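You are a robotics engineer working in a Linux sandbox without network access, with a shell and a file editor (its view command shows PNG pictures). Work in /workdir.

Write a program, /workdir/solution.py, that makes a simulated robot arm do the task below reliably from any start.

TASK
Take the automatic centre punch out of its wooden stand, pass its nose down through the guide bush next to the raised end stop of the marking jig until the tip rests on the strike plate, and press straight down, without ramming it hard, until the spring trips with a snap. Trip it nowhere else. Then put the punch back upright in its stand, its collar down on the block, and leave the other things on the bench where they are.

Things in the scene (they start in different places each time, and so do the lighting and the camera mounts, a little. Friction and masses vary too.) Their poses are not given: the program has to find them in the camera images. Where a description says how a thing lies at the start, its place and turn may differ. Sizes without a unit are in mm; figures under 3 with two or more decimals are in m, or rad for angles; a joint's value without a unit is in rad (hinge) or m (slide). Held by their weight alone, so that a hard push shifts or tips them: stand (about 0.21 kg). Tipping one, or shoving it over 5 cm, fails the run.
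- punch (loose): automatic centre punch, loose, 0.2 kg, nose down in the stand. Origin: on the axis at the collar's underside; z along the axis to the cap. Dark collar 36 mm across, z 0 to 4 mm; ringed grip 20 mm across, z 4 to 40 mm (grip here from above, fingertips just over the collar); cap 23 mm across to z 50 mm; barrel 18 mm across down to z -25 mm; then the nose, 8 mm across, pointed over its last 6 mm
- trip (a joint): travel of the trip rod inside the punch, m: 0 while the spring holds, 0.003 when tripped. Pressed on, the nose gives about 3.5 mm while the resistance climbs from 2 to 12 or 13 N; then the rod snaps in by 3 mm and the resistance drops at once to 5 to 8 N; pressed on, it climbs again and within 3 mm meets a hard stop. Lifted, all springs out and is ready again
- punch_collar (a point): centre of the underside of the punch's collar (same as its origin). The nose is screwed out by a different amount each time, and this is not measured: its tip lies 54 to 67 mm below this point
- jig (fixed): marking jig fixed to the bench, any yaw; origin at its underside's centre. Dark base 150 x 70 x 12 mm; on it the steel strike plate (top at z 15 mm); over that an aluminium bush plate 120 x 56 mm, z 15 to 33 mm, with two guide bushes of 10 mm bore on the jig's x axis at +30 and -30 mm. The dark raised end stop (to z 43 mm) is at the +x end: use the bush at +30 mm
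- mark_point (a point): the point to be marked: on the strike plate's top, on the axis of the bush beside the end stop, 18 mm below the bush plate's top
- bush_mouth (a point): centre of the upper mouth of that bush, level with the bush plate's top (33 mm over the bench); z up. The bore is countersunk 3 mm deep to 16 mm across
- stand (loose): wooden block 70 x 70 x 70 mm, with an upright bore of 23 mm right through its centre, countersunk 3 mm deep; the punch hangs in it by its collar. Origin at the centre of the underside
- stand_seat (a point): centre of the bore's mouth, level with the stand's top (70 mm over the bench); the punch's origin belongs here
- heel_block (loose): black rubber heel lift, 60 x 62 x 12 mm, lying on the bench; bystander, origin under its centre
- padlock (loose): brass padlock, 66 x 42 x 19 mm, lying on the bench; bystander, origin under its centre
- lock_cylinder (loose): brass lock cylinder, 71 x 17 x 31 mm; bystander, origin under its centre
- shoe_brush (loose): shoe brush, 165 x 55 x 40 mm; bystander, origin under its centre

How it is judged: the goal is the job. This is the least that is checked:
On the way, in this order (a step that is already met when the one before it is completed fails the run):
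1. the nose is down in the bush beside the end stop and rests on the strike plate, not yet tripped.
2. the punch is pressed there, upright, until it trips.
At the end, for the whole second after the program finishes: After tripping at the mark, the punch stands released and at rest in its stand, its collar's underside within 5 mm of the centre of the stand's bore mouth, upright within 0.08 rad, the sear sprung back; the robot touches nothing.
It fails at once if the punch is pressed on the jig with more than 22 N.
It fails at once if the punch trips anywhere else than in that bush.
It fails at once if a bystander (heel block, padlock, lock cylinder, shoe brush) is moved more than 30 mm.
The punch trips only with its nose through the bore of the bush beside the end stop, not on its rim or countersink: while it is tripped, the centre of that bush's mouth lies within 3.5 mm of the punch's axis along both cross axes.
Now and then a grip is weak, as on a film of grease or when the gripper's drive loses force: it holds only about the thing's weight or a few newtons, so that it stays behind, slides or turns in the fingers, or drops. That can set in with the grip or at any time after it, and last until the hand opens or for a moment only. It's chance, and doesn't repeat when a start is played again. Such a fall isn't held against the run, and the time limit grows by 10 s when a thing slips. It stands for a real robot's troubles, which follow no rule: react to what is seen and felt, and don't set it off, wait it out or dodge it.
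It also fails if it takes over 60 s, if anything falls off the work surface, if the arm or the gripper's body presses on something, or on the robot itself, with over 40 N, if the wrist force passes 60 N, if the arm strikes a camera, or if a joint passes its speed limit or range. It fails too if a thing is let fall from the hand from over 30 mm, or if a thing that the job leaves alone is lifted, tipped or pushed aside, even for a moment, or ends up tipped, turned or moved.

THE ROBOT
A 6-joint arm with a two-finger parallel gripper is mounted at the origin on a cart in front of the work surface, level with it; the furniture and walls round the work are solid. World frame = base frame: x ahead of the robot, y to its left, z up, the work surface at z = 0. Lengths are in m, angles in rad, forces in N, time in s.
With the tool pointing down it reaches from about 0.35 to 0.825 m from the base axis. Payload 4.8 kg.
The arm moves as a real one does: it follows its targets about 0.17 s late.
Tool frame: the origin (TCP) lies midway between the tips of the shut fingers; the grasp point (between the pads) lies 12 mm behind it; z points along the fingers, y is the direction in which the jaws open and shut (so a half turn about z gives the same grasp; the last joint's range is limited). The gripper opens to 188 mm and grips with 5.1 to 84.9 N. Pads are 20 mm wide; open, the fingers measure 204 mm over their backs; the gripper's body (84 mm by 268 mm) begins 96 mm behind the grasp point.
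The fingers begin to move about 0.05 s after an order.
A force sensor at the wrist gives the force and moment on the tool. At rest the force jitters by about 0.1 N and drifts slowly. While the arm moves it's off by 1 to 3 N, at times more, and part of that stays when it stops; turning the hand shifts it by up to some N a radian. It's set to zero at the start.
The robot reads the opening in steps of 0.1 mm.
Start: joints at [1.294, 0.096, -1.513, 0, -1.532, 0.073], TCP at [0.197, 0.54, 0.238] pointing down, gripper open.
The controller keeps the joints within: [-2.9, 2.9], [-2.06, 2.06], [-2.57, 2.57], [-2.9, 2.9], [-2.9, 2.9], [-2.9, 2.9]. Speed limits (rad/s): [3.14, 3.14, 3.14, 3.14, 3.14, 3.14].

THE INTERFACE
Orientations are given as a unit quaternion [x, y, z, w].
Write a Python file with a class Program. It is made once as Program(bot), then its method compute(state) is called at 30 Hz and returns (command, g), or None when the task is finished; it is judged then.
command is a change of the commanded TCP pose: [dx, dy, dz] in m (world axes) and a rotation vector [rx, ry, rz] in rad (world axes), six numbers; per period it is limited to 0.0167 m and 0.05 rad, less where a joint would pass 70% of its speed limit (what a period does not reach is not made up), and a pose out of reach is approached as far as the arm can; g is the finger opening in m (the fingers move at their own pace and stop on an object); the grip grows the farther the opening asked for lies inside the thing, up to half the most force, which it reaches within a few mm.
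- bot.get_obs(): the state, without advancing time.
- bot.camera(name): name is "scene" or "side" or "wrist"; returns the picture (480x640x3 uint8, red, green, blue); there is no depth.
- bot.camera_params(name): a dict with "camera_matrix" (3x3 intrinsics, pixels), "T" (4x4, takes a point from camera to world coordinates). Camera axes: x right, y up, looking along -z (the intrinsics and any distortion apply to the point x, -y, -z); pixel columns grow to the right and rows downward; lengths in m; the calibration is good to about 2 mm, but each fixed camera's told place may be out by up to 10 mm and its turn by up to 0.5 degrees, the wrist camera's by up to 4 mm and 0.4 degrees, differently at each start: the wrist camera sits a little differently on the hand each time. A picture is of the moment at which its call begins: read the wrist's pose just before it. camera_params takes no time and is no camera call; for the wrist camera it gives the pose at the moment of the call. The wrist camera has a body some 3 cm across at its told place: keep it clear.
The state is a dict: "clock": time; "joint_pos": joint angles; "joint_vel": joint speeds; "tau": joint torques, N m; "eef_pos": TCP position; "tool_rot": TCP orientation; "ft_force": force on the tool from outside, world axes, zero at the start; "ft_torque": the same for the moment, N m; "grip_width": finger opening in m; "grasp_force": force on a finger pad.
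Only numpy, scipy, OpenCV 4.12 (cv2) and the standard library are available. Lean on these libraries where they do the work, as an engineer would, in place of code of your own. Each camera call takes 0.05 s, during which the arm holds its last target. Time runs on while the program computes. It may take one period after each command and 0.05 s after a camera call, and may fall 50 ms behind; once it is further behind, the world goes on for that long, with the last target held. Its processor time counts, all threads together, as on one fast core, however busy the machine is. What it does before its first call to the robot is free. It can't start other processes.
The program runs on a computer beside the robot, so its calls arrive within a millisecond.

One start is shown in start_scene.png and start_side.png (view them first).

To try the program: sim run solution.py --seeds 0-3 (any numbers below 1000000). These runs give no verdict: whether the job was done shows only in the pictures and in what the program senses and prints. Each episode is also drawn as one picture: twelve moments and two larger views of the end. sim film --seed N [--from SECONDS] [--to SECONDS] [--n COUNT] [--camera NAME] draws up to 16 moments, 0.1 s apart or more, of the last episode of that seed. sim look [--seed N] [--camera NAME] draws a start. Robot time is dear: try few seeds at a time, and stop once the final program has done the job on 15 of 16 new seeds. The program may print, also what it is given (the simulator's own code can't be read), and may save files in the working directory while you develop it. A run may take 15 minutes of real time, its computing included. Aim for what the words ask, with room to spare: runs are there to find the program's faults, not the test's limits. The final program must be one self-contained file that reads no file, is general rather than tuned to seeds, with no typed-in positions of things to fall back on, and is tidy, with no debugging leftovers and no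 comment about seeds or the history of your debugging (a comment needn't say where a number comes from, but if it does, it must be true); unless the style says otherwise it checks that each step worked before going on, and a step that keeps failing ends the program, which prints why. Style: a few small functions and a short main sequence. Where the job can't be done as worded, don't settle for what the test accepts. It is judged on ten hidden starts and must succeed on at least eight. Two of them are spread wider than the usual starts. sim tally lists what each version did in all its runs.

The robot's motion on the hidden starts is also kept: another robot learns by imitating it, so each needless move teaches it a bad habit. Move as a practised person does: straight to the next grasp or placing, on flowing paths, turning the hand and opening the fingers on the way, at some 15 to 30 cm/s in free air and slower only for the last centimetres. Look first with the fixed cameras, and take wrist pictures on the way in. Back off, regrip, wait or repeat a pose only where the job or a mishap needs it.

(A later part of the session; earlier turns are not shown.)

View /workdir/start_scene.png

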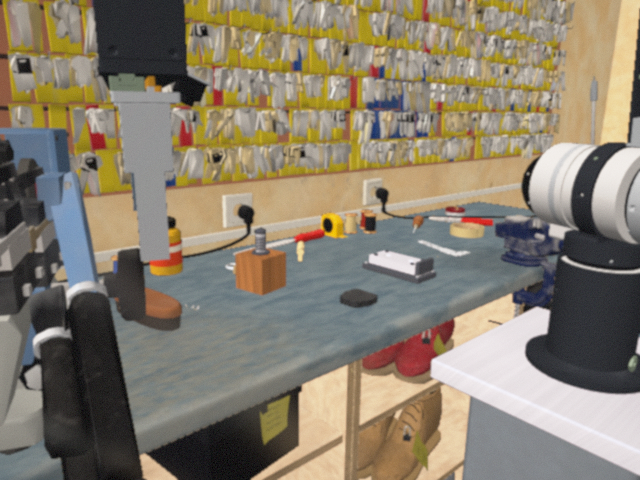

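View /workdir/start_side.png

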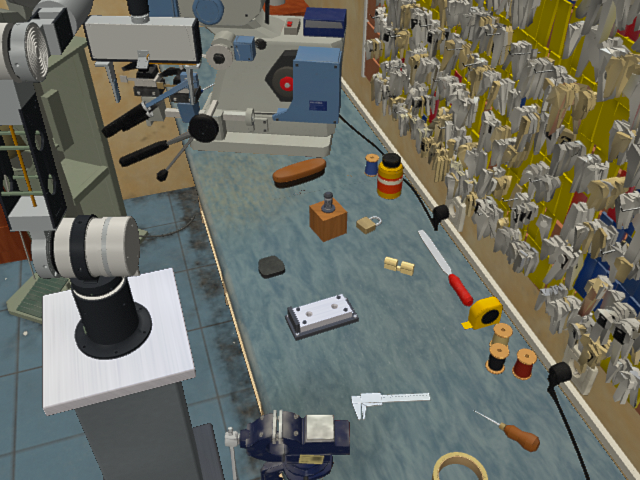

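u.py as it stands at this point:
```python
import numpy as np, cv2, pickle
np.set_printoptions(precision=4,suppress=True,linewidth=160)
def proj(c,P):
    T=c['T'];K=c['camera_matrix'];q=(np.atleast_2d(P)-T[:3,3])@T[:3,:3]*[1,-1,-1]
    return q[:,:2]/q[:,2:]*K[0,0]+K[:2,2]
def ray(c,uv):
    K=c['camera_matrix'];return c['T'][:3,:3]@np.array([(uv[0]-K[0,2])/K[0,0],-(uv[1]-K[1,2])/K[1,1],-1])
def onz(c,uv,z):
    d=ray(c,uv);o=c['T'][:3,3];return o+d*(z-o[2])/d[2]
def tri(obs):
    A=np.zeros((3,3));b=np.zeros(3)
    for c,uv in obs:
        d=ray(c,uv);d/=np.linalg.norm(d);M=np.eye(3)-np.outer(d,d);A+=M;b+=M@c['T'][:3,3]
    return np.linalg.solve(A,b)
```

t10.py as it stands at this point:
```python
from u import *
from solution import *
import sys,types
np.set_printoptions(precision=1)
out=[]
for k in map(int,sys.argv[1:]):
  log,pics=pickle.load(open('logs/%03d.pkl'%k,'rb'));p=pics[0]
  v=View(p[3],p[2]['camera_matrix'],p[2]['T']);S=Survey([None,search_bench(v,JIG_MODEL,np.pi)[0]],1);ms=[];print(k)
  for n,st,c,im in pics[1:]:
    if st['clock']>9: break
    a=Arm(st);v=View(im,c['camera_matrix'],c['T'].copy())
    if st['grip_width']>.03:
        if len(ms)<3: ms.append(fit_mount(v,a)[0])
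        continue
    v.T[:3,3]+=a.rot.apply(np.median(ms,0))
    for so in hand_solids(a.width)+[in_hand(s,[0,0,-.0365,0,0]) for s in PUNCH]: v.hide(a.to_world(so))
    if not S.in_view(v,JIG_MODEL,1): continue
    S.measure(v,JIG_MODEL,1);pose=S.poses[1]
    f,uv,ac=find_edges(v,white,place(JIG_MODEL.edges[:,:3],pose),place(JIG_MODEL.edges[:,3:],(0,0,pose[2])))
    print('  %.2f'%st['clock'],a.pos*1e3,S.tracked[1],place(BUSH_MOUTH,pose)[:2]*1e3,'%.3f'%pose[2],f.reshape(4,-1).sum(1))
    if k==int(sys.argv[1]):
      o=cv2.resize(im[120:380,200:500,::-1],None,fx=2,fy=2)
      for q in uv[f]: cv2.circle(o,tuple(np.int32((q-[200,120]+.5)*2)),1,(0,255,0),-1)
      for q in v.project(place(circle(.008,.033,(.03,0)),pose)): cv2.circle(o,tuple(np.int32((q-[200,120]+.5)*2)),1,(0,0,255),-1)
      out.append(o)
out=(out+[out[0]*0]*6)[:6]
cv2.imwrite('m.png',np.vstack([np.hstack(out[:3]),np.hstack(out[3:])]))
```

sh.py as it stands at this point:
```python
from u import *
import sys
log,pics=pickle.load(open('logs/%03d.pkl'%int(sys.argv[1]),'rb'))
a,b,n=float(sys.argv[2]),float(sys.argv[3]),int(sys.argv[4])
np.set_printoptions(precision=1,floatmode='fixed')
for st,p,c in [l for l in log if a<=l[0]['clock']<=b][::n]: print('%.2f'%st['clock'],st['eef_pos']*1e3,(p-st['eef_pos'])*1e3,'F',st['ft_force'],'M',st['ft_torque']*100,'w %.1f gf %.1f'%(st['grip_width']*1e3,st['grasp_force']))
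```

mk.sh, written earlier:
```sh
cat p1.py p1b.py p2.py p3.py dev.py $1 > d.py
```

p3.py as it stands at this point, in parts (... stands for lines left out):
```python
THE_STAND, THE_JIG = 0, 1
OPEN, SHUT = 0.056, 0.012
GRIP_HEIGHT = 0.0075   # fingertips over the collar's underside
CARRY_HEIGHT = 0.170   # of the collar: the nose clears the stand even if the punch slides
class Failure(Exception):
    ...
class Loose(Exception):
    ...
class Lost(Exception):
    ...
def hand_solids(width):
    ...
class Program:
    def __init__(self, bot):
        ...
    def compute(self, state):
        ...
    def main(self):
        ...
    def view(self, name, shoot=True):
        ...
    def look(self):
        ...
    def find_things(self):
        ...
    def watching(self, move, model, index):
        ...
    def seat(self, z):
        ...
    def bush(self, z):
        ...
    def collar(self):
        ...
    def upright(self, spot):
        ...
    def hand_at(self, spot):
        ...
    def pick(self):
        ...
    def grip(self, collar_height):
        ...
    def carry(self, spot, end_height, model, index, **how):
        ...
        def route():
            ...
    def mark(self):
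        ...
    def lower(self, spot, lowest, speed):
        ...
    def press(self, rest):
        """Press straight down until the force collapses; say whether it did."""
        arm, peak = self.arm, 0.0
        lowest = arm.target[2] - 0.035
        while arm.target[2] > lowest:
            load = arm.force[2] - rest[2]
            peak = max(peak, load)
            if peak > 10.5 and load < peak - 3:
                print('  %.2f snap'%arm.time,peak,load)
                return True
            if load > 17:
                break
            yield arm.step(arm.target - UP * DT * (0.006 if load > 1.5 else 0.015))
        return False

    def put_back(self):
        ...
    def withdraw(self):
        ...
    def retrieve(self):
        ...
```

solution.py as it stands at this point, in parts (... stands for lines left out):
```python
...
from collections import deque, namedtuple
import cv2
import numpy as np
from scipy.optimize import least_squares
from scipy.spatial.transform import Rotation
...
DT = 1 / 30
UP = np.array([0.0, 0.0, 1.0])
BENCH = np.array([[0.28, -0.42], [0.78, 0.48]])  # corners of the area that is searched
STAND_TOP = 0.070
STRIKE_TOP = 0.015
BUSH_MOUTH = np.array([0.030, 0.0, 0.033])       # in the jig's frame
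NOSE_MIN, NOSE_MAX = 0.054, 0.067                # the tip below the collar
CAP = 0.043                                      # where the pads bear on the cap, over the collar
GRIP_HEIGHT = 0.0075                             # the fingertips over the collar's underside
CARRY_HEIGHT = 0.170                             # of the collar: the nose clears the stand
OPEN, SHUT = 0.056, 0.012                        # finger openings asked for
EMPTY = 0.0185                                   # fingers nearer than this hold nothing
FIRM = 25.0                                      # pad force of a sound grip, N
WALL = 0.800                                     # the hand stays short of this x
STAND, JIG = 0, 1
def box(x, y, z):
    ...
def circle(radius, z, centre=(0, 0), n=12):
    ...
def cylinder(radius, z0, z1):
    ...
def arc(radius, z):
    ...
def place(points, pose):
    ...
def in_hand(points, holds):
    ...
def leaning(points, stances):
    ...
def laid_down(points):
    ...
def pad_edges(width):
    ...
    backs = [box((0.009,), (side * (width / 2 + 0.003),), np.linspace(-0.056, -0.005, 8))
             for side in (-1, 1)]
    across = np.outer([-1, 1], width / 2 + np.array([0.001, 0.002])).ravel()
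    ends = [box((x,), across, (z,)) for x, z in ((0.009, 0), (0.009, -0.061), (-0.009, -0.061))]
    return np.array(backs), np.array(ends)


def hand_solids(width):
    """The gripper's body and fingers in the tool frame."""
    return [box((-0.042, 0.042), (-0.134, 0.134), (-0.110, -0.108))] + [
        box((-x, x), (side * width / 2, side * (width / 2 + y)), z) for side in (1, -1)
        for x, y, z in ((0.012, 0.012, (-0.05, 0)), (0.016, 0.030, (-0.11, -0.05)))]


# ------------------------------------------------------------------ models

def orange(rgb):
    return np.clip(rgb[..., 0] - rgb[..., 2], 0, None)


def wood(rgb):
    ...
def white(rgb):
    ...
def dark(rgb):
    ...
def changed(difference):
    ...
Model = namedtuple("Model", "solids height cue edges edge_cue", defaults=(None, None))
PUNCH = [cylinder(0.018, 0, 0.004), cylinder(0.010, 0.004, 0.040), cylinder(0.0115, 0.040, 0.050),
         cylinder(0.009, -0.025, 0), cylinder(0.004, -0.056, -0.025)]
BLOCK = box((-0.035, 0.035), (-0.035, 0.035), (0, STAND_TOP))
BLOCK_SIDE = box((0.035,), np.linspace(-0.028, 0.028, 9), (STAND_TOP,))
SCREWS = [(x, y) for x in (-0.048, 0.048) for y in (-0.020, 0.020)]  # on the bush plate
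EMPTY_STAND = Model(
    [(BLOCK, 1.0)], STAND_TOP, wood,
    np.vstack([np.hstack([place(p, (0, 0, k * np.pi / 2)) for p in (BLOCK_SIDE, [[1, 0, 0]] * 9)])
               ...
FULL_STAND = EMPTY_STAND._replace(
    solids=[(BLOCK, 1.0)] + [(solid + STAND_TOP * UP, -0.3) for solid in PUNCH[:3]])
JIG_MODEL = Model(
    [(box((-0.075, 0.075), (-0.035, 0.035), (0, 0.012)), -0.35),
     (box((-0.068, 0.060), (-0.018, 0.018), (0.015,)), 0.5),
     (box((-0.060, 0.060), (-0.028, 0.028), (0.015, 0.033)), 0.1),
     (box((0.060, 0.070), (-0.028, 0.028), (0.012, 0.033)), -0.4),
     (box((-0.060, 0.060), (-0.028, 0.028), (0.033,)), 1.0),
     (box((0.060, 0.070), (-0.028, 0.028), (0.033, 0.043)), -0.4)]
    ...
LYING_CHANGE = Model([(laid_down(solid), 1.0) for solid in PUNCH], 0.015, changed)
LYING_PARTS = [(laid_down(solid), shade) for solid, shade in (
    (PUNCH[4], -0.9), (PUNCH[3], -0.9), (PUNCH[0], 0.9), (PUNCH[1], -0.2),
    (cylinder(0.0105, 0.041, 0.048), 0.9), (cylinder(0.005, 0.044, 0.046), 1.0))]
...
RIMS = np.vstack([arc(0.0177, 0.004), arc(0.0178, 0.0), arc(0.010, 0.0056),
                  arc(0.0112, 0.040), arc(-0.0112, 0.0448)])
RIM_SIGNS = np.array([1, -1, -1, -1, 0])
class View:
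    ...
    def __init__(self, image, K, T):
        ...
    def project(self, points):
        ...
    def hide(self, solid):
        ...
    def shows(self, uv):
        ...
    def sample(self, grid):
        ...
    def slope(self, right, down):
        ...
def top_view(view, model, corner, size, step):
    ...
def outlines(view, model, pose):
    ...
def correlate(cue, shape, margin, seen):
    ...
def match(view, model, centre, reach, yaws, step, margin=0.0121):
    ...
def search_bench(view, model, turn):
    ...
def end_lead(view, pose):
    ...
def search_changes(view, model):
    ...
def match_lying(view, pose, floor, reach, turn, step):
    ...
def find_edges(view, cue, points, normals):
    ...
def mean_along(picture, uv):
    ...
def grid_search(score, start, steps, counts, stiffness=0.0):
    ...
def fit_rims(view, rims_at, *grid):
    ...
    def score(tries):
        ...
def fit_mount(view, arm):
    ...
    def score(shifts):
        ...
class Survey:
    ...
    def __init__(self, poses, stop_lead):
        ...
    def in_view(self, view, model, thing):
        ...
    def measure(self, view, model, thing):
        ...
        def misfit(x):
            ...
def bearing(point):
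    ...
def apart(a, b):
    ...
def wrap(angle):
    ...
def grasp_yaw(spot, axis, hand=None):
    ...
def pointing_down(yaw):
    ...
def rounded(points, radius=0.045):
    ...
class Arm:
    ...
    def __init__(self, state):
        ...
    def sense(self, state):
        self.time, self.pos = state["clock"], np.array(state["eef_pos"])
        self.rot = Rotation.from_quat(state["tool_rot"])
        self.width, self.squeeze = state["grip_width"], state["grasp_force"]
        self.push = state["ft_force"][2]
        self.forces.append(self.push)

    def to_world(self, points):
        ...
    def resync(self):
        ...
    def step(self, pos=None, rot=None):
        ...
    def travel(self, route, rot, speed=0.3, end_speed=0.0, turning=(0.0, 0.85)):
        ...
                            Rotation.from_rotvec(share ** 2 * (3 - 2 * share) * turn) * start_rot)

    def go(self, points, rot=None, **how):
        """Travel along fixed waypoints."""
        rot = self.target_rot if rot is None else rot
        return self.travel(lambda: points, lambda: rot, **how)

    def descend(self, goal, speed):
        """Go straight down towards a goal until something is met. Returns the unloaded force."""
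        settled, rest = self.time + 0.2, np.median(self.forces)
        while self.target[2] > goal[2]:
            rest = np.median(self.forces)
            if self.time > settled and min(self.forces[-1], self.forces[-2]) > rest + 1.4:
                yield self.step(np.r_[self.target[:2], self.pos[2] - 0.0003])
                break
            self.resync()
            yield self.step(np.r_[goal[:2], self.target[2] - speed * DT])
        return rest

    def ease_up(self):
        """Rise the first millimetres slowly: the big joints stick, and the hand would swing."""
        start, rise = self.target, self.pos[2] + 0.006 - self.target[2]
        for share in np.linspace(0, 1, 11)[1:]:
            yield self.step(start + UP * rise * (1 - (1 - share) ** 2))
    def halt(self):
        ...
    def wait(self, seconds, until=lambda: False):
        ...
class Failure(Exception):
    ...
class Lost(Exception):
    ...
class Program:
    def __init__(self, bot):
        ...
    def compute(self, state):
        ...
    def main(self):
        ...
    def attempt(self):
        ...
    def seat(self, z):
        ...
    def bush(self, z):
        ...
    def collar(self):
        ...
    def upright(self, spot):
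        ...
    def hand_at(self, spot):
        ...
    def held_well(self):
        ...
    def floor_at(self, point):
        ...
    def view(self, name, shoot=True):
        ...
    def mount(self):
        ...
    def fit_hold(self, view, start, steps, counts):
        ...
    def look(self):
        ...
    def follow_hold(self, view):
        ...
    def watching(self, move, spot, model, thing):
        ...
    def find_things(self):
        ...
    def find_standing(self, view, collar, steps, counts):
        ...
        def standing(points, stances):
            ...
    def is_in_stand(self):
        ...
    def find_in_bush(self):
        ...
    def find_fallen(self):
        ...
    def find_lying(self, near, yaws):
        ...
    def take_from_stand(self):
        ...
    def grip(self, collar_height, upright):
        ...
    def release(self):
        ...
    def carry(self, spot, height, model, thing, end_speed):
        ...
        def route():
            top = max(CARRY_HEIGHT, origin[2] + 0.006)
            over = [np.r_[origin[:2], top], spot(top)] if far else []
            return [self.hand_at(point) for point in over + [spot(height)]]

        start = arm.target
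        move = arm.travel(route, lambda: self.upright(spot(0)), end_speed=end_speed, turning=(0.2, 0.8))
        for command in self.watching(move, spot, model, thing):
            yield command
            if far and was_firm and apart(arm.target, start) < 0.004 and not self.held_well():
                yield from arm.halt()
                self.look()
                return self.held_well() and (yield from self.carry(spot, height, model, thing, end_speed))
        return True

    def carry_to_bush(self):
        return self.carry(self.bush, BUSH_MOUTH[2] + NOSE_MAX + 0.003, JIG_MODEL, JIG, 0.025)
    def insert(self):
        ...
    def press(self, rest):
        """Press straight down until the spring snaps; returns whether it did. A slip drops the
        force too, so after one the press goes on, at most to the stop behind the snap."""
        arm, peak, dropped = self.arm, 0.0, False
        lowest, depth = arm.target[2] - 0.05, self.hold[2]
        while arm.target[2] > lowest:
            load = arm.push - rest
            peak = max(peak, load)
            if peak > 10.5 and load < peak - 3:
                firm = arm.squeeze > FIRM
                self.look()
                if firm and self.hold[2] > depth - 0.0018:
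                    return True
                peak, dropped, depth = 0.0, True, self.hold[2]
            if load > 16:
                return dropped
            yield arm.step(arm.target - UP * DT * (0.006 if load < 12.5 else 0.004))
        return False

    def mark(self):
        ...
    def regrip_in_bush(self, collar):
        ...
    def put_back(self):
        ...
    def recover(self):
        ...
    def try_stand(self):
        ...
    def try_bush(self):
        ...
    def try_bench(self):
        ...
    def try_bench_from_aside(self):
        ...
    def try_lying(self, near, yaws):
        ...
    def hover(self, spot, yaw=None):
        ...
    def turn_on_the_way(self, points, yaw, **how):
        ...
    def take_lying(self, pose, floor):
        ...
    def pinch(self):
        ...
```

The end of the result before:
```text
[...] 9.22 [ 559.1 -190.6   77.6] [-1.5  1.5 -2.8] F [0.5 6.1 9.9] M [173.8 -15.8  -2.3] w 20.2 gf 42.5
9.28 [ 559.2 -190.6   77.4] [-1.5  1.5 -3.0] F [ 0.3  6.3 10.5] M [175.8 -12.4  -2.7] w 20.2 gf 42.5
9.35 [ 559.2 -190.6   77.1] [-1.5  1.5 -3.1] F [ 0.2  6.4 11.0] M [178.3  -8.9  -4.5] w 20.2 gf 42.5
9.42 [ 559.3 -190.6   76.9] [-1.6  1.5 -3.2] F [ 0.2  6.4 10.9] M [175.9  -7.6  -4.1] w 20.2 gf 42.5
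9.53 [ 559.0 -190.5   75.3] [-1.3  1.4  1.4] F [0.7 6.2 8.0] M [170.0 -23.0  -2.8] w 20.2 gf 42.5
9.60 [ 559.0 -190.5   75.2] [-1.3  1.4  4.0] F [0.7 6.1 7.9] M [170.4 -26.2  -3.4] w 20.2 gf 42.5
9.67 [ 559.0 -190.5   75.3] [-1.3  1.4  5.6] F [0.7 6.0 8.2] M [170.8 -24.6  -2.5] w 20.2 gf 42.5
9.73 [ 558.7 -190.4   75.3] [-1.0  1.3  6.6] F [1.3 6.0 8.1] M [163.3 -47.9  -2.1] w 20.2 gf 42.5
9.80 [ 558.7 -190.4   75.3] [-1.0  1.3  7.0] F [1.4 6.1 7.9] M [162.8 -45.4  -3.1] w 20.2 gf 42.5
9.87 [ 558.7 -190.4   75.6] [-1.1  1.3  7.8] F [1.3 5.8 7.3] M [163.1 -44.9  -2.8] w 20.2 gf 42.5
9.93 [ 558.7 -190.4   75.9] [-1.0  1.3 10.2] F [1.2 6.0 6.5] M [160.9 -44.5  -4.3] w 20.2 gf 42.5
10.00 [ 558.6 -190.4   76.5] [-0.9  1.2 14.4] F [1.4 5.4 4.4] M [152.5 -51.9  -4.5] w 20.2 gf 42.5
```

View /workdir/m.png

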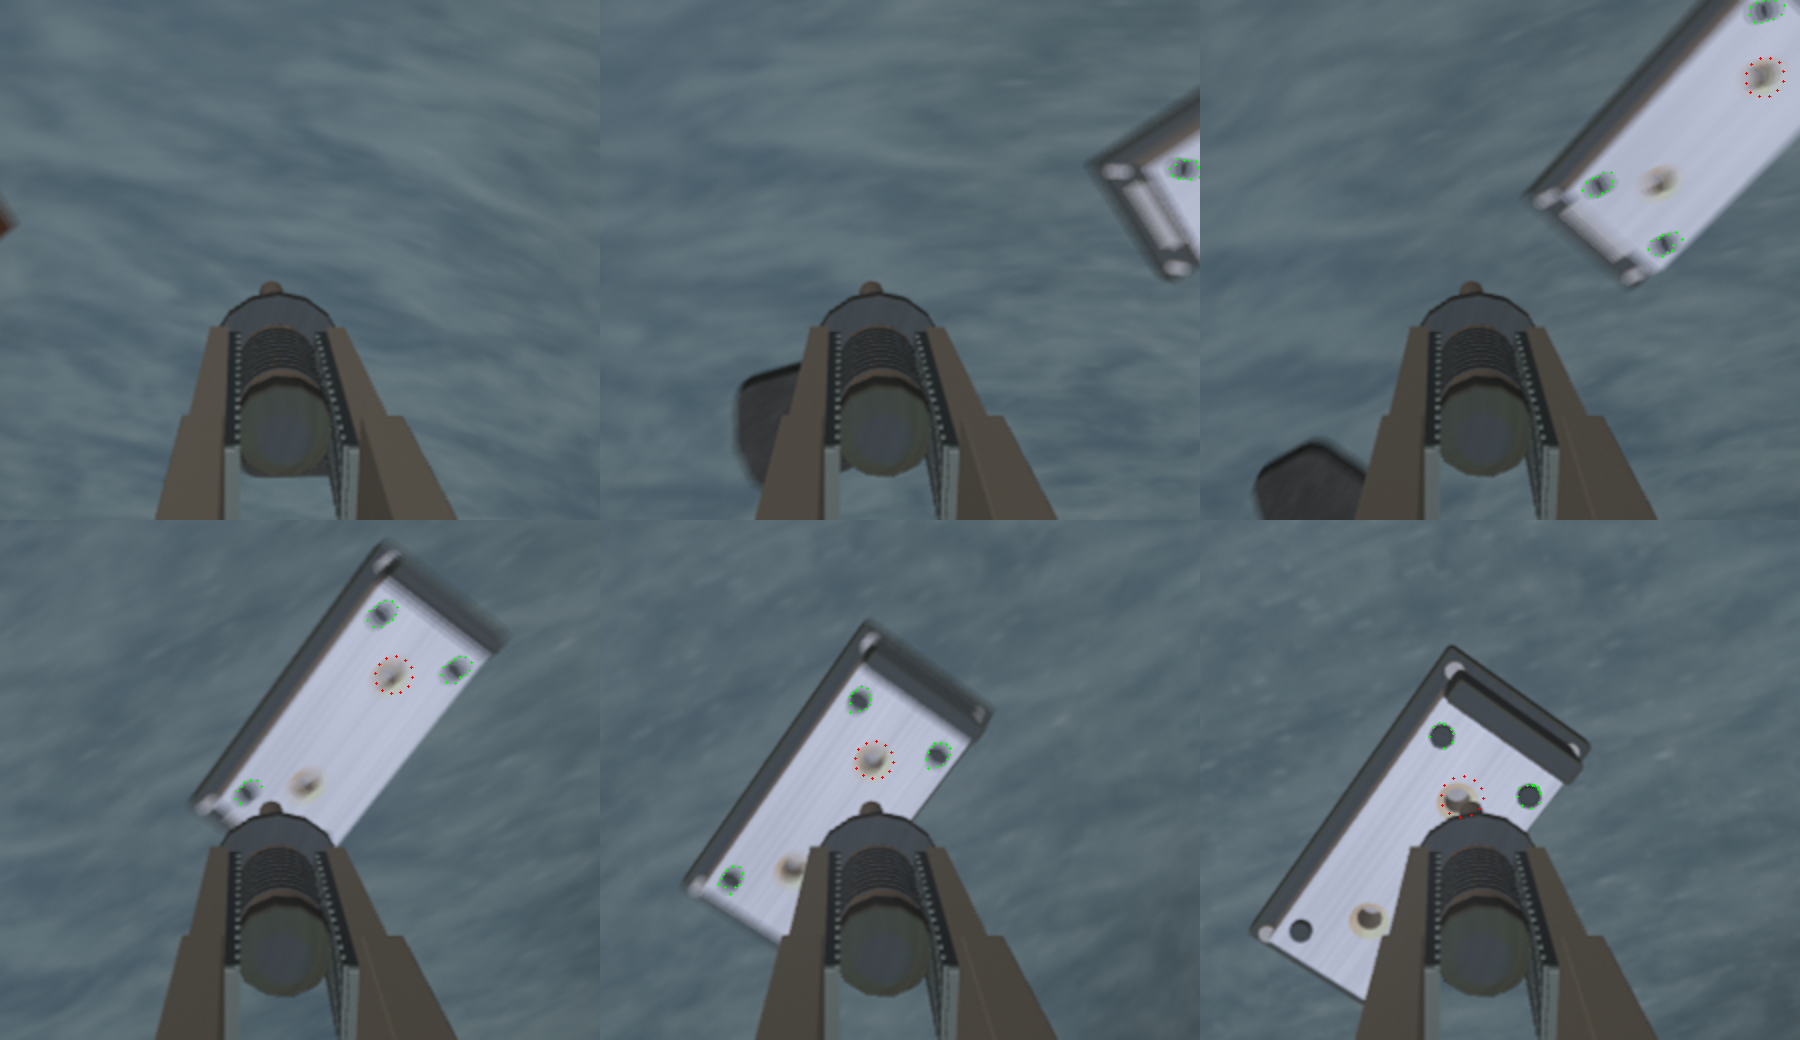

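```bash
cd /workdir && cat > t11.py <<'E'
from u import *
from solution import *
out=[]
for k,t in ((26,6.65),(26,2.2),(24,8.6)):
  log,pics=pickle.load(open('logs/%03d.pkl'%k,'rb'));ms=[]
  for n,st,c,im in pics[1:]:
    a=Arm(st);v=View(im,c['camera_matrix'],c['T'].copy())
    if st['grip_width']>.05 and len(ms)<3: ms.append(fit_mount(v,a)[0])
  n,st,c,im=min(pics[1:],key=lambda p:abs(p[1]['clock']-t))
  a=Arm(st);v=View(im,c['camera_matrix'],c['T'].copy());v.T[:3,3]+=a.rot.apply(np.median(ms,0))
  for so in hand_solids(a.width)+([in_hand(s,[0,0,-.0365,0,0]) for s in PUNCH] if a.width<.03 else []): v.hide(a.to_world(so))
  o=im[...,::-1].copy();cv2.drawContours(o,cv2.findContours(v.hidden,cv2.RETR_LIST,cv2.CHAIN_APPROX_NONE)[0],-1,(0,0,255),1)
  out.append(cv2.resize(o[140:,130:540],None,fx=1.6,fy=1.6))
cv2.imwrite('m.png',np.hstack(out))
E
python3 t11.py
```

View /workdir/m.png

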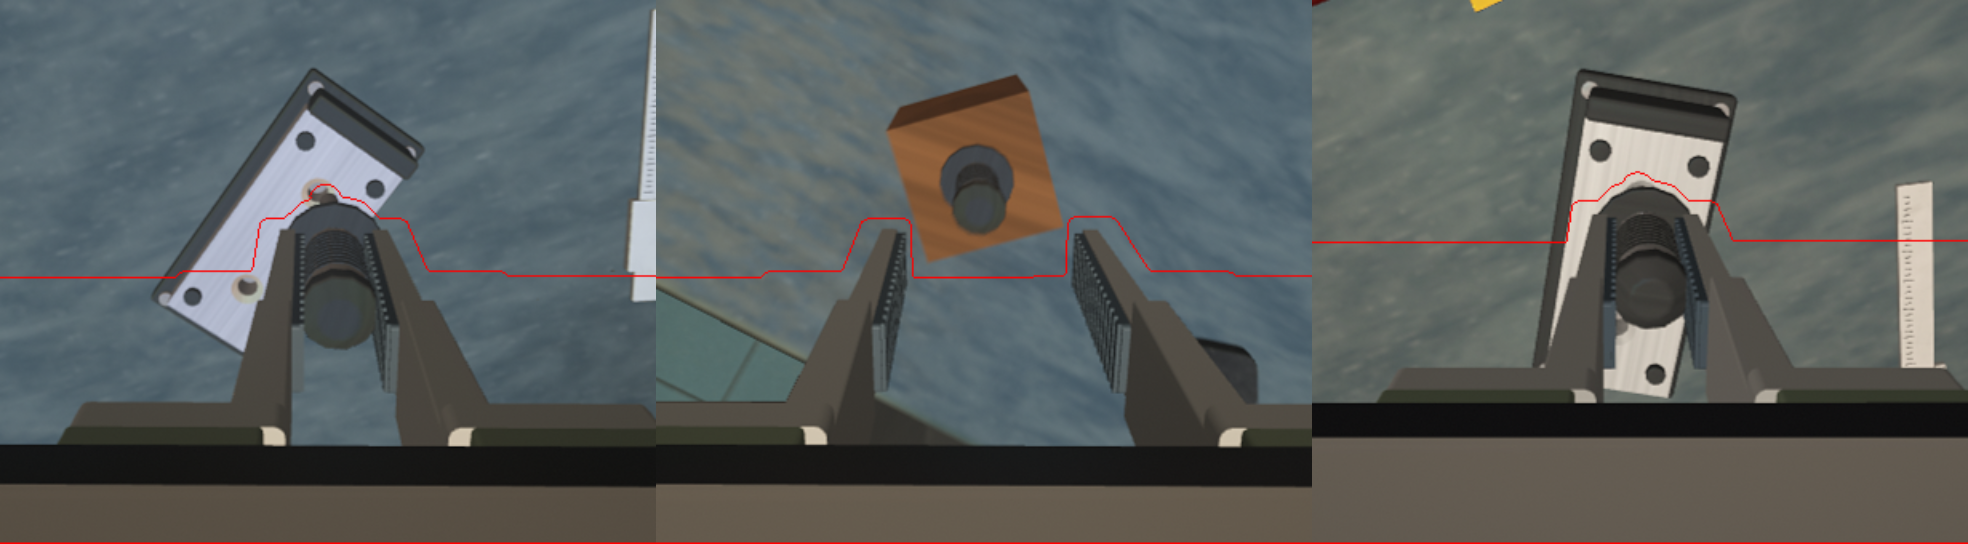

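```bash
cd /workdir && python3 - <<'E'
import re
s=open('solution.py').read()
old=s[s.index('def hand_solids'):s.index('# ------------------------------------------------------------------ models')]
new='''def hand_solids(width):
    """What the wrist camera sees of the gripper's body and fingers, in the tool frame."""
    return [box((-0.042, 0.020), (-0.134, 0.134), (-0.110, -0.108))] + [
        box((-x, x), (side * width / 2, side * (width / 2 + y)), z) for side in (1, -1)
        for x, y, z in ((0.010, 0.009, (-0.05, 0)), (0.012, 0.016, (-0.11, -0.05)))]


'''
open('solution.py','w').write(s.replace(old,new))
E
python3 t11.py; python3 t10.py 20 26 24 | cat; python3 t11.py
```

View /workdir/m.png

```text
20
  5.08 [470.   75.4 166.4] False [ 475.  -162.8] 0.454 [0 5 5 4]
  5.39 [471.6   0.9 178.9] True [ 468.9 -175.7] 0.472 [12 12 12 12]
  5.71 [471.8 -78.8 180.2] True [ 469.3 -174.2] 0.473 [12 12 12 12]
  6.03 [ 472.9 -149.4  171.3] True [ 469.1 -173.8] 0.477 [12 12 12 12]
  6.34 [ 470.6 -173.7  134.2] True [ 469.4 -171.8] 0.478 [12  0 12 12]
  7.89 [ 470.4 -171.1   84.7] True [ 469.5 -171.2] 0.479 [12  0 12 11]
  8.94 [ 471.6 -172.9   81.6] True [ 469.5 -171.3] 0.480 [12  0 12 10]
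26
  5.07 [485.5 102.  181.8] True [ 552.8 -192.5] 5.303 [12 12  0  0]
  5.38 [499.2  22.5 177.7] True [ 554.8 -190.9] 5.324 [12 12 12 12]
  5.70 [520.9 -53.  177.2] True [ 555.6 -190.8] 5.324 [12 12 12 12]
  6.02 [ 542.4 -126.9  177.2] True [ 556.8 -190.9] 5.335 [ 0  8 12 12]
  6.33 [ 556.9 -184.2  157.9] True [ 557.  -189.1] 5.336 [ 0 12 12 12]
  6.65 [ 559.8 -191.5  122.8] True [ 555.1 -186.6] 5.336 [ 0 12 11 12]
  8.27 [ 559.6 -189.6   79.7] True [ 555.  -186.5] 5.336 [ 0 12  7 12]
24
  5.47 [485.7  -4.4 180.6] True [ 633.  -260.3] 5.725 [12 12  0  0]
  5.78 [525.5 -68.9 178.9] True [ 632.2 -260.2] 5.724 [12 12 12 12]
  6.10 [ 568.  -134.9  177.7] True [ 631.3 -260.2] 5.724 [12 12 12 12]
  6.42 [ 605.6 -202.5  177. ] True [ 630.5 -260.3] 5.723 [10  0 12 12]
  6.73 [ 630.4 -252.7  158.2] True [ 630.1 -260.4] 5.723 [ 0  0 12 12]
  7.05 [ 632.9 -261.7  122.4] True [ 630.1 -260.3] 5.724 [ 0  0 12 12]
  8.60 [ 631.2 -259.6   81.2] True [ 630.2 -260.1] 5.723 [ 0  0 12 12]
```

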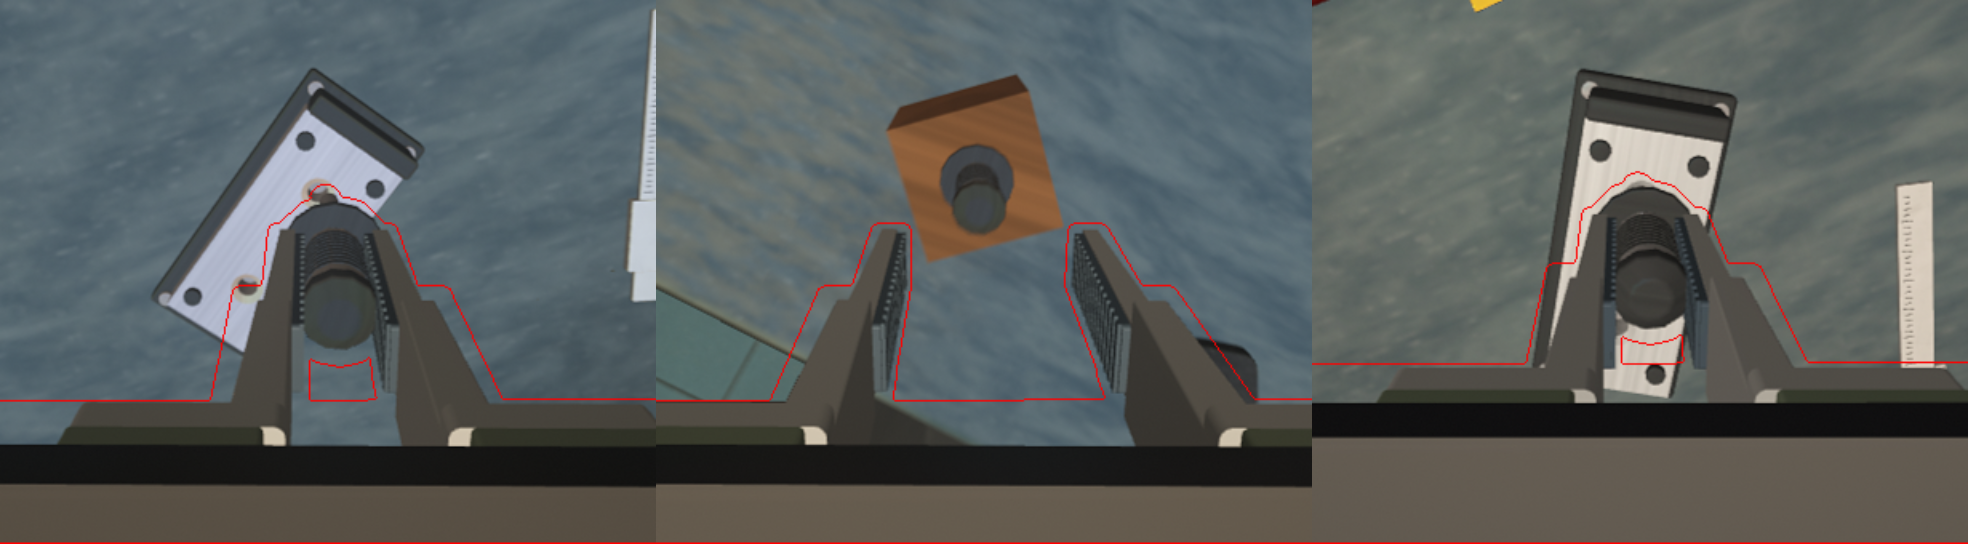

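```bash
cd /workdir && python3 - <<'E'
s=open('solution.py').read()
def rep(a,b):
    global s
    assert s.count(a)==1,a
    s=s.replace(a,b)
rep('''        self.push = state["ft_force"][2]
        self.forces.append(self.push)
''','''        self.force = np.array(state["ft_force"])
        self.forces.append(self.force)
''')
rep('''    def descend(self, goal, speed):
        """Go straight down towards a goal until something is met. Returns the unloaded force."""
        settled, rest = self.time + 0.2, np.median(self.forces)
        while self.target[2] > goal[2]:
            rest = np.median(self.forces)
            if self.time > settled and min(self.forces[-1], self.forces[-2]) > rest + 1.4:
                yield self.step(np.r_[self.target[:2], self.pos[2] - 0.0003])
                break
            self.resync()
            yield self.step(np.r_[goal[:2], self.target[2] - speed * DT])
        return rest
''','''    def give_way(self, rest):
        """One period's small step away from a side load."""
        side = (self.force - rest) * [1, 1, 0]
        size = np.linalg.norm(side) + 1e-9
        return side / size * np.clip(size - 2, 0, 3) * 0.0015 * DT

    def descend(self, goal, speed):
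        """Go straight down towards a goal until something is met. Returns the unloaded force."""
        settled, rest = self.time + 0.2, np.median(self.forces, axis=0)
        while self.target[2] > goal[2]:
            pushes = np.array(self.forces)[:, 2]
            rest[2] = np.median(pushes)
            if self.time > settled and pushes[-2:].min() > rest[2] + 1.4:
                yield self.step(np.r_[self.target[:2], self.pos[2] - 0.0003])
                break
            self.resync()
            goal = goal + self.give_way(rest)
            yield self.step(np.r_[goal[:2], self.target[2] - speed * DT])
        return rest
''')
rep("load = arm.push - rest\n","load = arm.force[2] - rest[2]\n")
rep('''            yield arm.step(arm.target - UP * DT * (0.006 if load < 12.5 else 0.004))''',
'''            speed = 0.006 if load < 12.5 else 0.004
            yield arm.step(arm.target + arm.give_way(rest) - speed * DT * UP)''')
rep('''                return self.held_well() and (yield from self.carry(spot, height, model, thing, end_speed))
        return True
''','''                return self.held_well() and (yield from self.carry(spot, height, model, thing, end_speed))
        if arm.time - self.looked_at > 0.15:  # the slowest picture is the sharpest
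            self.survey.measure(self.look(), model, thing)
        return True
''')
open('solution.py','w').write(s)
E
grep -n "push\b" solution.py dev.py f?.py; sh mk.sh; sim run d.py --seeds 100; sim run d.py --seeds 11
```

```text
seed 100: ran (16.14 s, 0.54 s of it while the program computed)
  peaks (forces smoothed over 0.04 s; joint_speed as a share of its limit): {'wrist_N': 10.82, 'joint_speed': 0.21}
  printed:
       3.0-3.3 grip  (([-0.6 ,  0.13,  7.02,  0.  ,  0.  ]), ([443.84, 269.76,  70.  ]))
       3.3-6.9 carry True (([-0.99,  0.13,  7.82,  3.2 ,  0.  ]), ([ 556.7 , -190.29,  105.55]))
       6.9-8.4 insert [-0.16  0.2  -1.62] (([-0.99,  0.13,  7.82,  0.  ,  0.  ]), ([ 554.57, -186.7 ,   71.71]))
       8.4-9.4 press True (([-0.99,  0.13,  7.82, -3.2 ,  0.  ]), ([ 554.53, -186.78,   68.61]))
       9.4-13.1 carry True (([-0.88,  0.13,  7.5 , 20.  ,  0.  ]), ([443.4 , 268.78,  79.21]))
          fit_rims [-0.56  0.6  -1.12  0.    0.  ] 0.60
       9.4-14.7 put_back  
    Done: the punch tripped at the mark and is back in its stand.
    weak []
    mount [ 2.16 -0.64  1.52] 3 leads [0.05, 0.05, 0.02, 0.04, 0.03] log 31 end 14.7
seed 100 drawn, picture: /workdir/pics/film_35_100.png
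1 run
seed 11: ran (16.05 s, 1.43 s of it while the program computed)
  peaks (forces smoothed over 0.04 s; joint_speed as a share of its limit): {'wrist_N': 10.93, 'joint_speed': 0.22}
  printed:
       4.0-4.4 grip  (([-0.5 ,  0.13,  6.54,  0.  ,  0.  ]), ([466.71,  90.77,  70.  ]))
       4.4-7.7 carry True (([-0.5 ,  0.13,  6.86, -4.8 ,  0.  ]), ([ 467.96, -174.5 ,  110.28]))
       7.7-9.1 insert [-0.18  0.14 -1.71] (([-0.84,  0.13,  7.34, -4.8 ,  0.  ]), ([ 469.78, -171.49,   77.87]))
       9.1-10.1 press True (([-0.84,  0.13,  7.34, -4.8 ,  0.  ]), ([ 469.62, -172.  ,   74.63]))
       10.1-12.9 carry True (([-0.84,  0.13,  7.34,  4.8 ,  0.  ]), ([466.87,  91.77,  80.74]))
          fit_rims [ 0.   -0.84 -0.32  0.    0.  ] 0.61
       10.1-14.6 put_back  
    Done: the punch tripped at the mark and is back in its stand.
    weak []
    mount [ 2.91 -2.32 -0.32] 3 leads [0.1, 0.04, 0.03, 0.03, 0.03, 0.02, 0.01, 0.03] log 32 end 14.6
seed 11 drawn, picture: /workdir/pics/film_36_11.png
1 run
```

```bash
cd /workdir && tail -n 30 f1.py f2.py f3.py; python3 sh.py 31 6.8 9.6 4; sim tally | tail -50
```

View /workdir/pics/film_35_100.png

```text
==> f1.py <==
def fault(s,st,c):
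    if s.hold is not None and not hasattr(s,'_t') and np.linalg.norm(st['eef_pos'][:2]-s.seat(0)[:2])>.08: s._t=st['clock']
    if hasattr(s,'_t') and st['clock']<s._t+.25: return c[0],.024
    return c

==> f2.py <==
def fault(s,st,c):
    t=st['clock'];z=st['eef_pos'][2];d=s.__dict__
    if s.hold is not None and not s.marked and 'a' not in d and z>.082: s.a=t
    if 'a' in d and t<s.a+.2: return c[0],.024
    if s.hold is not None and s.marked and 'b' not in d and z>.081: s.b=t
    if 'b' in d and t<s.b+.2: return c[0],.024
    return c

==> f3.py <==
def fault(s,st,c):
    t=st['clock'];z=st['eef_pos'][2];d=s.__dict__
    if s.hold is not None and not s.marked and 'a' not in d and st['ft_force'][2]>8.7 and z<.09 and t>6: s.a=t
    if c[1]>.03 and 'a' in d: s.a=-99
    if 'a' in d and s.a>0: return c[0],.0223
    if s.hold is not None and s.marked and 'b' not in d and apart(st['eef_pos'],s.seat(0))<.06: s.b=t
    if 'b' in d and t<s.b+.25: return c[0],.024
    return c
6.83 [ 558.2 -190.6  115.5] [-1.9  3.3 -4.7] F [-0.7  0.2 -2.5] M [-1.8  2.3 -0.1] w 20.1 gf 42.4
6.97 [ 556.6 -189.7  109.2] [-0.9  3.0 -1.6] F [ 0.0 -0.2 -1.1] M [-6.0 -3.5 -1.2] w 20.1 gf 42.4
7.10 [ 555.6 -187.4  104.7] [ 0.2  0.7 -1.0] F [ 0.1  0.1 -2.3] M [-0.7 -1.3 -0.5] w 20.1 gf 42.4
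7.23 [ 555.8 -186.1  102.2] [-0.1 -0.6 -2.5] F [-0.1  0.1 -1.7] M [ 0.0 -0.8 -0.3] w 20.1 gf 42.4
7.37 [ 556.2 -185.7   99.8] [-0.4 -1.0 -3.4] F [ 0.1  0.1 -1.9] M [-0.5 -1.8 -0.8] w 20.1 gf 42.4
7.50 [ 556.0 -185.7   96.3] [-0.2 -1.0 -3.2] F [-0.1  0.3 -1.8] M [-1.7  0.6 -0.3] w 20.1 gf 42.4
7.63 [ 555.9 -185.7   93.1] [-0.2 -1.0 -3.3] F [-0.4 -0.3 -1.5] M [-2.3 -0.5 -0.2] w 20.1 gf 42.4
7.77 [ 555.9 -185.7   89.8] [-0.2 -1.0 -3.4] F [-0.2  0.0 -1.8] M [-2.3 -0.4  0.4] w 20.1 gf 42.4
7.90 [ 556.0 -185.7   86.8] [-0.2 -1.0 -3.5] F [-0.4 -0.3 -1.5] M [-2.6 -0.5 -0.0] w 20.1 gf 42.4
8.03 [ 555.9 -186.1   83.7] [-0.1 -0.5 -3.6] F [-0.5  0.3 -1.7] M [-3.3  0.7 -0.6] w 20.1 gf 42.4
8.17 [ 555.6 -187.2   80.8] [ 0.2  0.5 -3.8] F [-0.5  0.8  1.0] M [18.1 -1.6 -0.8] w 20.1 gf 42.4
8.30 [ 555.6 -187.0   79.4] [0.1 0.4 0.8] F [-0.1  0.7  3.8] M [10.4  2.3 -0.2] w 20.1 gf 42.4
8.48 [ 555.6 -187.1   79.6] [0.2 0.4 0.2] F [-0.1  0.8  4.3] M [13.2 -2.8 -1.0] w 20.1 gf 42.4
8.62 [ 555.6 -187.0   79.5] [ 0.2  0.3 -0.5] F [-0.3  0.7  4.2] M [ 9.2  1.1 -0.4] w 20.1 gf 42.4
8.75 [ 555.6 -187.0   79.2] [ 0.2  0.4 -1.0] F [-0.0  0.7  4.9] M [13.0  0.6 -1.5] w 20.1 gf 42.4
8.88 [ 555.6 -187.0   78.6] [ 0.1  0.3 -1.2] F [-0.5  0.5  6.6] M [ 9.1  2.8 -1.1] w 20.1 gf 42.5
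9.02 [ 555.6 -187.0   78.2] [ 0.2  0.4 -1.6] F [-0.2  0.7  8.1] M [13.9  0.8  0.1] w 20.1 gf 42.5
9.15 [ 555.6 -187.0   77.7] [ 0.2  0.3 -1.9] F [-0.6  0.7  9.0] M [10.7  1.7 -0.0] w 20.1 gf 42.5
9.28 [ 555.6 -187.0   77.3] [ 0.2  0.4 -2.3] F [-0.2  0.7 10.2] M [11.5  0.7 -0.3] w 20.1 gf 42.5
9.42 [ 555.7 -187.1   76.8] [ 0.0  0.4 -2.5] F [-0.4  0.8 11.4] M [13.5  7.9 -0.4] w 20.1 gf 42.5
9.60 [ 555.6 -187.0   75.1] [0.2 0.3 4.4] F [-0.1  0.6  7.9] M [ 9.4 -0.6 -0.7] w 20.1 gf 42.5
versions 1-2: 3 runs
version 3, d.py: 2 runs, on seeds 0-1; peak wrist force 11 N, highest fall 0 mm, largest shift of a thing to be left alone 0 mm
version 4, d.py: 3 runs, on seeds 2-4; peak wrist force 11 N, highest fall 0 mm, largest shift of a thing to be left alone 0 mm
version 5, d.py: 6 runs, on seeds 4-9; peak wrist force 11 N, highest fall 0 mm, largest shift of a thing to be left alone 0 mm
version 6, d.py: 3 runs, on seeds 6-8; peak wrist force 6 N, highest fall 89 mm, largest shift of a thing to be left alone 0 mm
version 7, d.py: 2 runs, on seeds 6-7; peak wrist force 11 N, highest fall 99 mm, largest shift of a thing to be left alone 0 mm
version 8, d.py: 2 runs, on seeds 10-11; peak wrist force 12 N, highest fall 20 mm, largest shift of a thing to be left alone 0 mm
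version 9, d.py: 2 runs, on seeds 12-13; peak wrist force 23 N, highest fall 68 mm, largest shift of a thing to be left alone 0 mm
version 10, d.py: 1 runs, on seeds 11; peak wrist force 11 N, highest fall 0 mm, largest shift of a thing to be left alone 0 mm
version 11, d.py: 1 runs, on seeds 10; peak wrist force 27 N, highest fall 21 mm, largest shift of a thing to be left alone 0 mm
version 12, d.py: 1 runs, on seeds 13; peak wrist force 26 N, highest fall 0 mm, largest shift of a thing to be left alone 0 mm
version 13, d.py: 8 runs, on seeds 100-107; peak wrist force 13 N, highest fall 0 mm, largest shift of a thing to be left alone 0 mm
version 14, d.py: 2 runs, on seeds 11,100; peak wrist force 11 N, highest fall 0 mm, largest shift of a thing to be left alone 0 mm
The program as it stands hasn't run.
```

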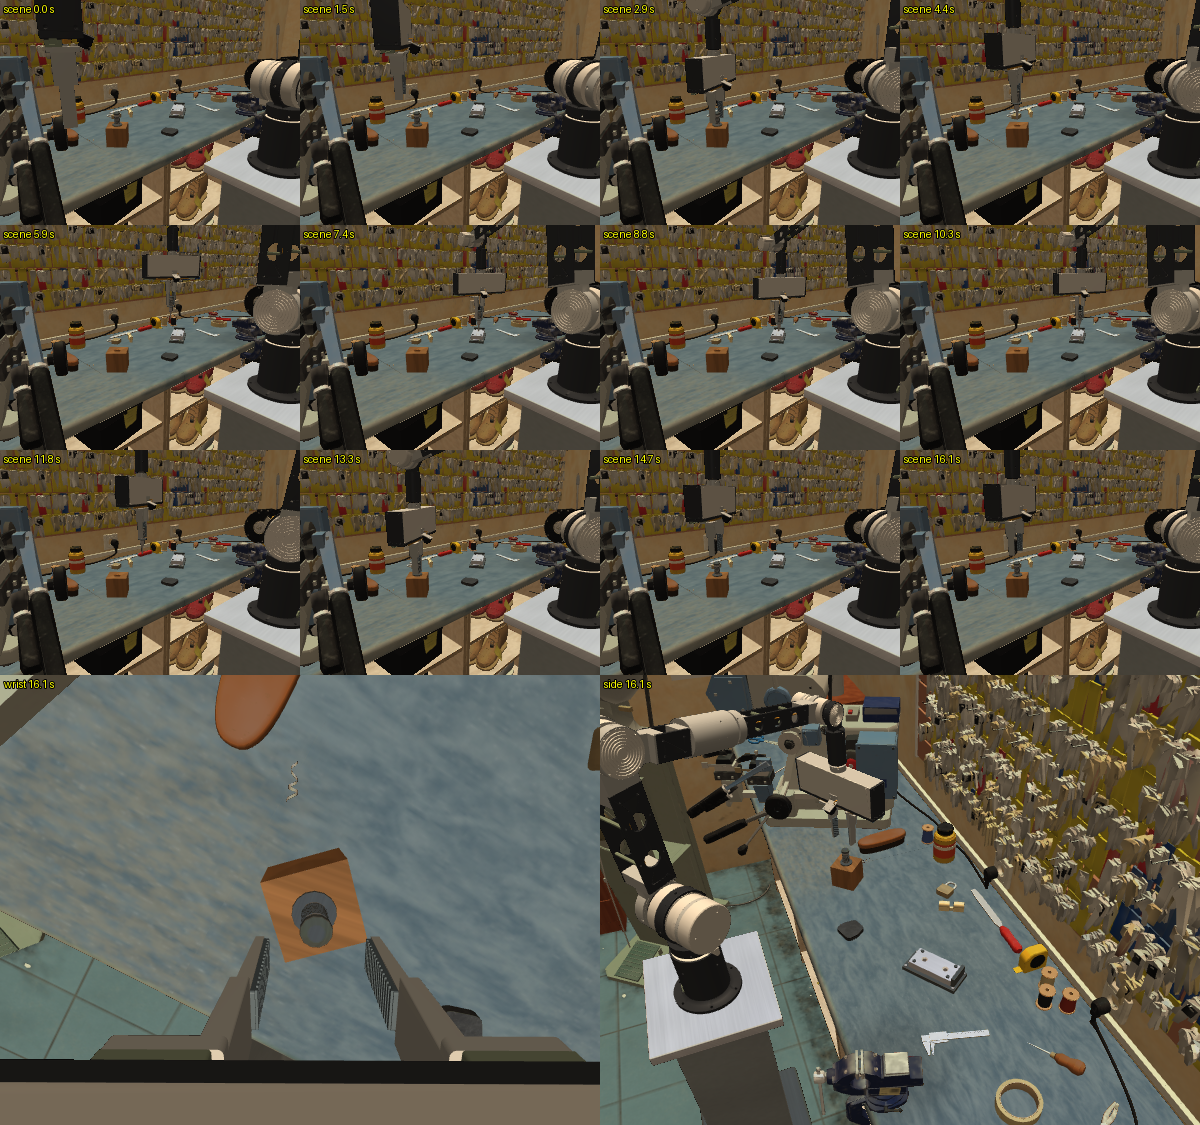

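```bash
cd /workdir && sh mk.sh f2.py; sim run d.py --seeds 14; sh mk.sh f3.py; sim run d.py --seeds 15
```

```text
seed 14: ran (23.32 s, 0.66 s of it while the program computed)
  peaks (forces smoothed over 0.04 s; joint_speed as a share of its limit): {'wrist_N': 10.9, 'joint_speed': 0.29}
  printed:
       3.3-3.6 grip  (([-0.14,  0.  ,  6.65,  0.  ,  0.  ]), ([523.04, 219.76,  70.  ]))
    The punch isn't in the fingers; looking for it.
          fit_rims [ 0.    2.   -2.32  0.    0.  ] 0.61
       4.7-5.8 recover  
       7.0-7.3 grip  (([ 0.84, -0.32,  6.87,  0.  ,  0.  ]), ([524.11, 219.59,  70.  ]))
       7.3-10.2 carry True (([ 0.84, -0.32,  6.87, -3.2 ,  0.  ]), ([569.18, -85.46, 104.91]))
       10.2-11.8 insert [ 0.2  -0.22 -1.78] (([ 0.84, -0.32,  6.87, -3.2 ,  0.  ]), ([569.05, -84.42,  69.29]))
       11.8-12.9 press True (([ 0.84, -0.32,  6.87, -3.2 ,  0.  ]), ([568.97, -84.38,  65.41]))
    The punch isn't in the fingers; looking for it.
          fit_rims [  -1.24    0.76  -11.84 -196.8   -94.8 ] 0.74
          fit_rims [  2.33   0.   -37.42   4.    -4.8 ] 0.75
       17.0-17.3 grip  (([ 2.33,  0.  ,  5.58,  4.  , -4.8 ]), ([559.94, -87.34,  67.16]))
       17.3-20.3 carry True (([ 2.33,  0.  ,  5.58, 19.2 , -4.8 ]), ([523.57, 217.95,  78.84]))
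          fit_rims [-1.4  -3.16 -0.8   0.    0.  ] 0.65
       17.3-21.9 put_back  
       14.0-21.9 recover  
    Done: the punch tripped at the mark and is back in its stand.
    weak []
    mount [ 1.65 -1.88  1.28] 3 leads [0.13, 0.08, 0.07, 0.04, 0.04, 0.03] log 33 end 21.9
seed 14 drawn, picture: /workdir/pics/film_37_14.png
1 run
seed 15: stopped at 20.96 s: the force at the wrist passed 60 N (20.96 s, 1.67 s of it while the program computed)
  peaks (forces smoothed over 0.04 s; joint_speed as a share of its limit): {'wrist_N': 62.96, 'joint_speed': 0.38}
  printed:
       3.3-3.6 grip  (([-0.36, -0.13,  6.22,  0.  ,  0.  ]), ([466.3, 161. ,  70. ]))
       3.6-6.2 carry True (([-0.14, -0.13,  6.22, -8.  ,  0.  ]), ([517.03, -86.14, 110.05]))
       6.2-7.9 insert [-0.18  0.13 -1.87] (([-0.25, -0.13,  6.22, -8.  ,  0.  ]), ([514.91, -83.15,  70.67]))
       7.9-10.1 press True (([ -0.56,  -0.13,   5.1 , -11.2 ,   0.  ]), ([515.09, -83.11,  63.56]))
          fit_rims [ -9.1    0.   -38.52 119.   -12.  ] 0.77
       11.3-11.6 grip  (([ -9.1 ,   0.  ,   4.48, 119.  , -12.  ]), ([509.54, -81.69,  73.19]))
       10.1-11.6 regrip_in_bush  (([ -9.1 ,   0.  ,   4.48, 119.  , -12.  ]), ([509.54, -81.69,  73.19]))
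          fit_rims [ -9.96   0.   -35.32 148.8  -12.  ] 0.37
          fit_rims [  4.8    0.    -5.68 486.4  -12.  ] 0.20
    The punch isn't in the fingers; looking for it.
          fit_rims [ 0.   -5.12  0.88  0.    0.  ] 0.15
          match_lying [ 504.8   121.35 1375.8 ] 0.45
          match_lying [ 439.71  130.61 1514.86] 0.45
          match_lying [ 393.71   80.01 1944.86] 0.36
seed 15 drawn, picture: /workdir/pics/film_38_15.png
1 run
```

```bash
cd /workdir && sim film --seed 15 --from 9.8 --to 16 --camera wrist --n 16; ls logs | tail -3
```

View /workdir/pics/film_38_15.png

```text
picture: /workdir/pics/part_1_15.png
031.pkl
032.pkl
033.pkl
```

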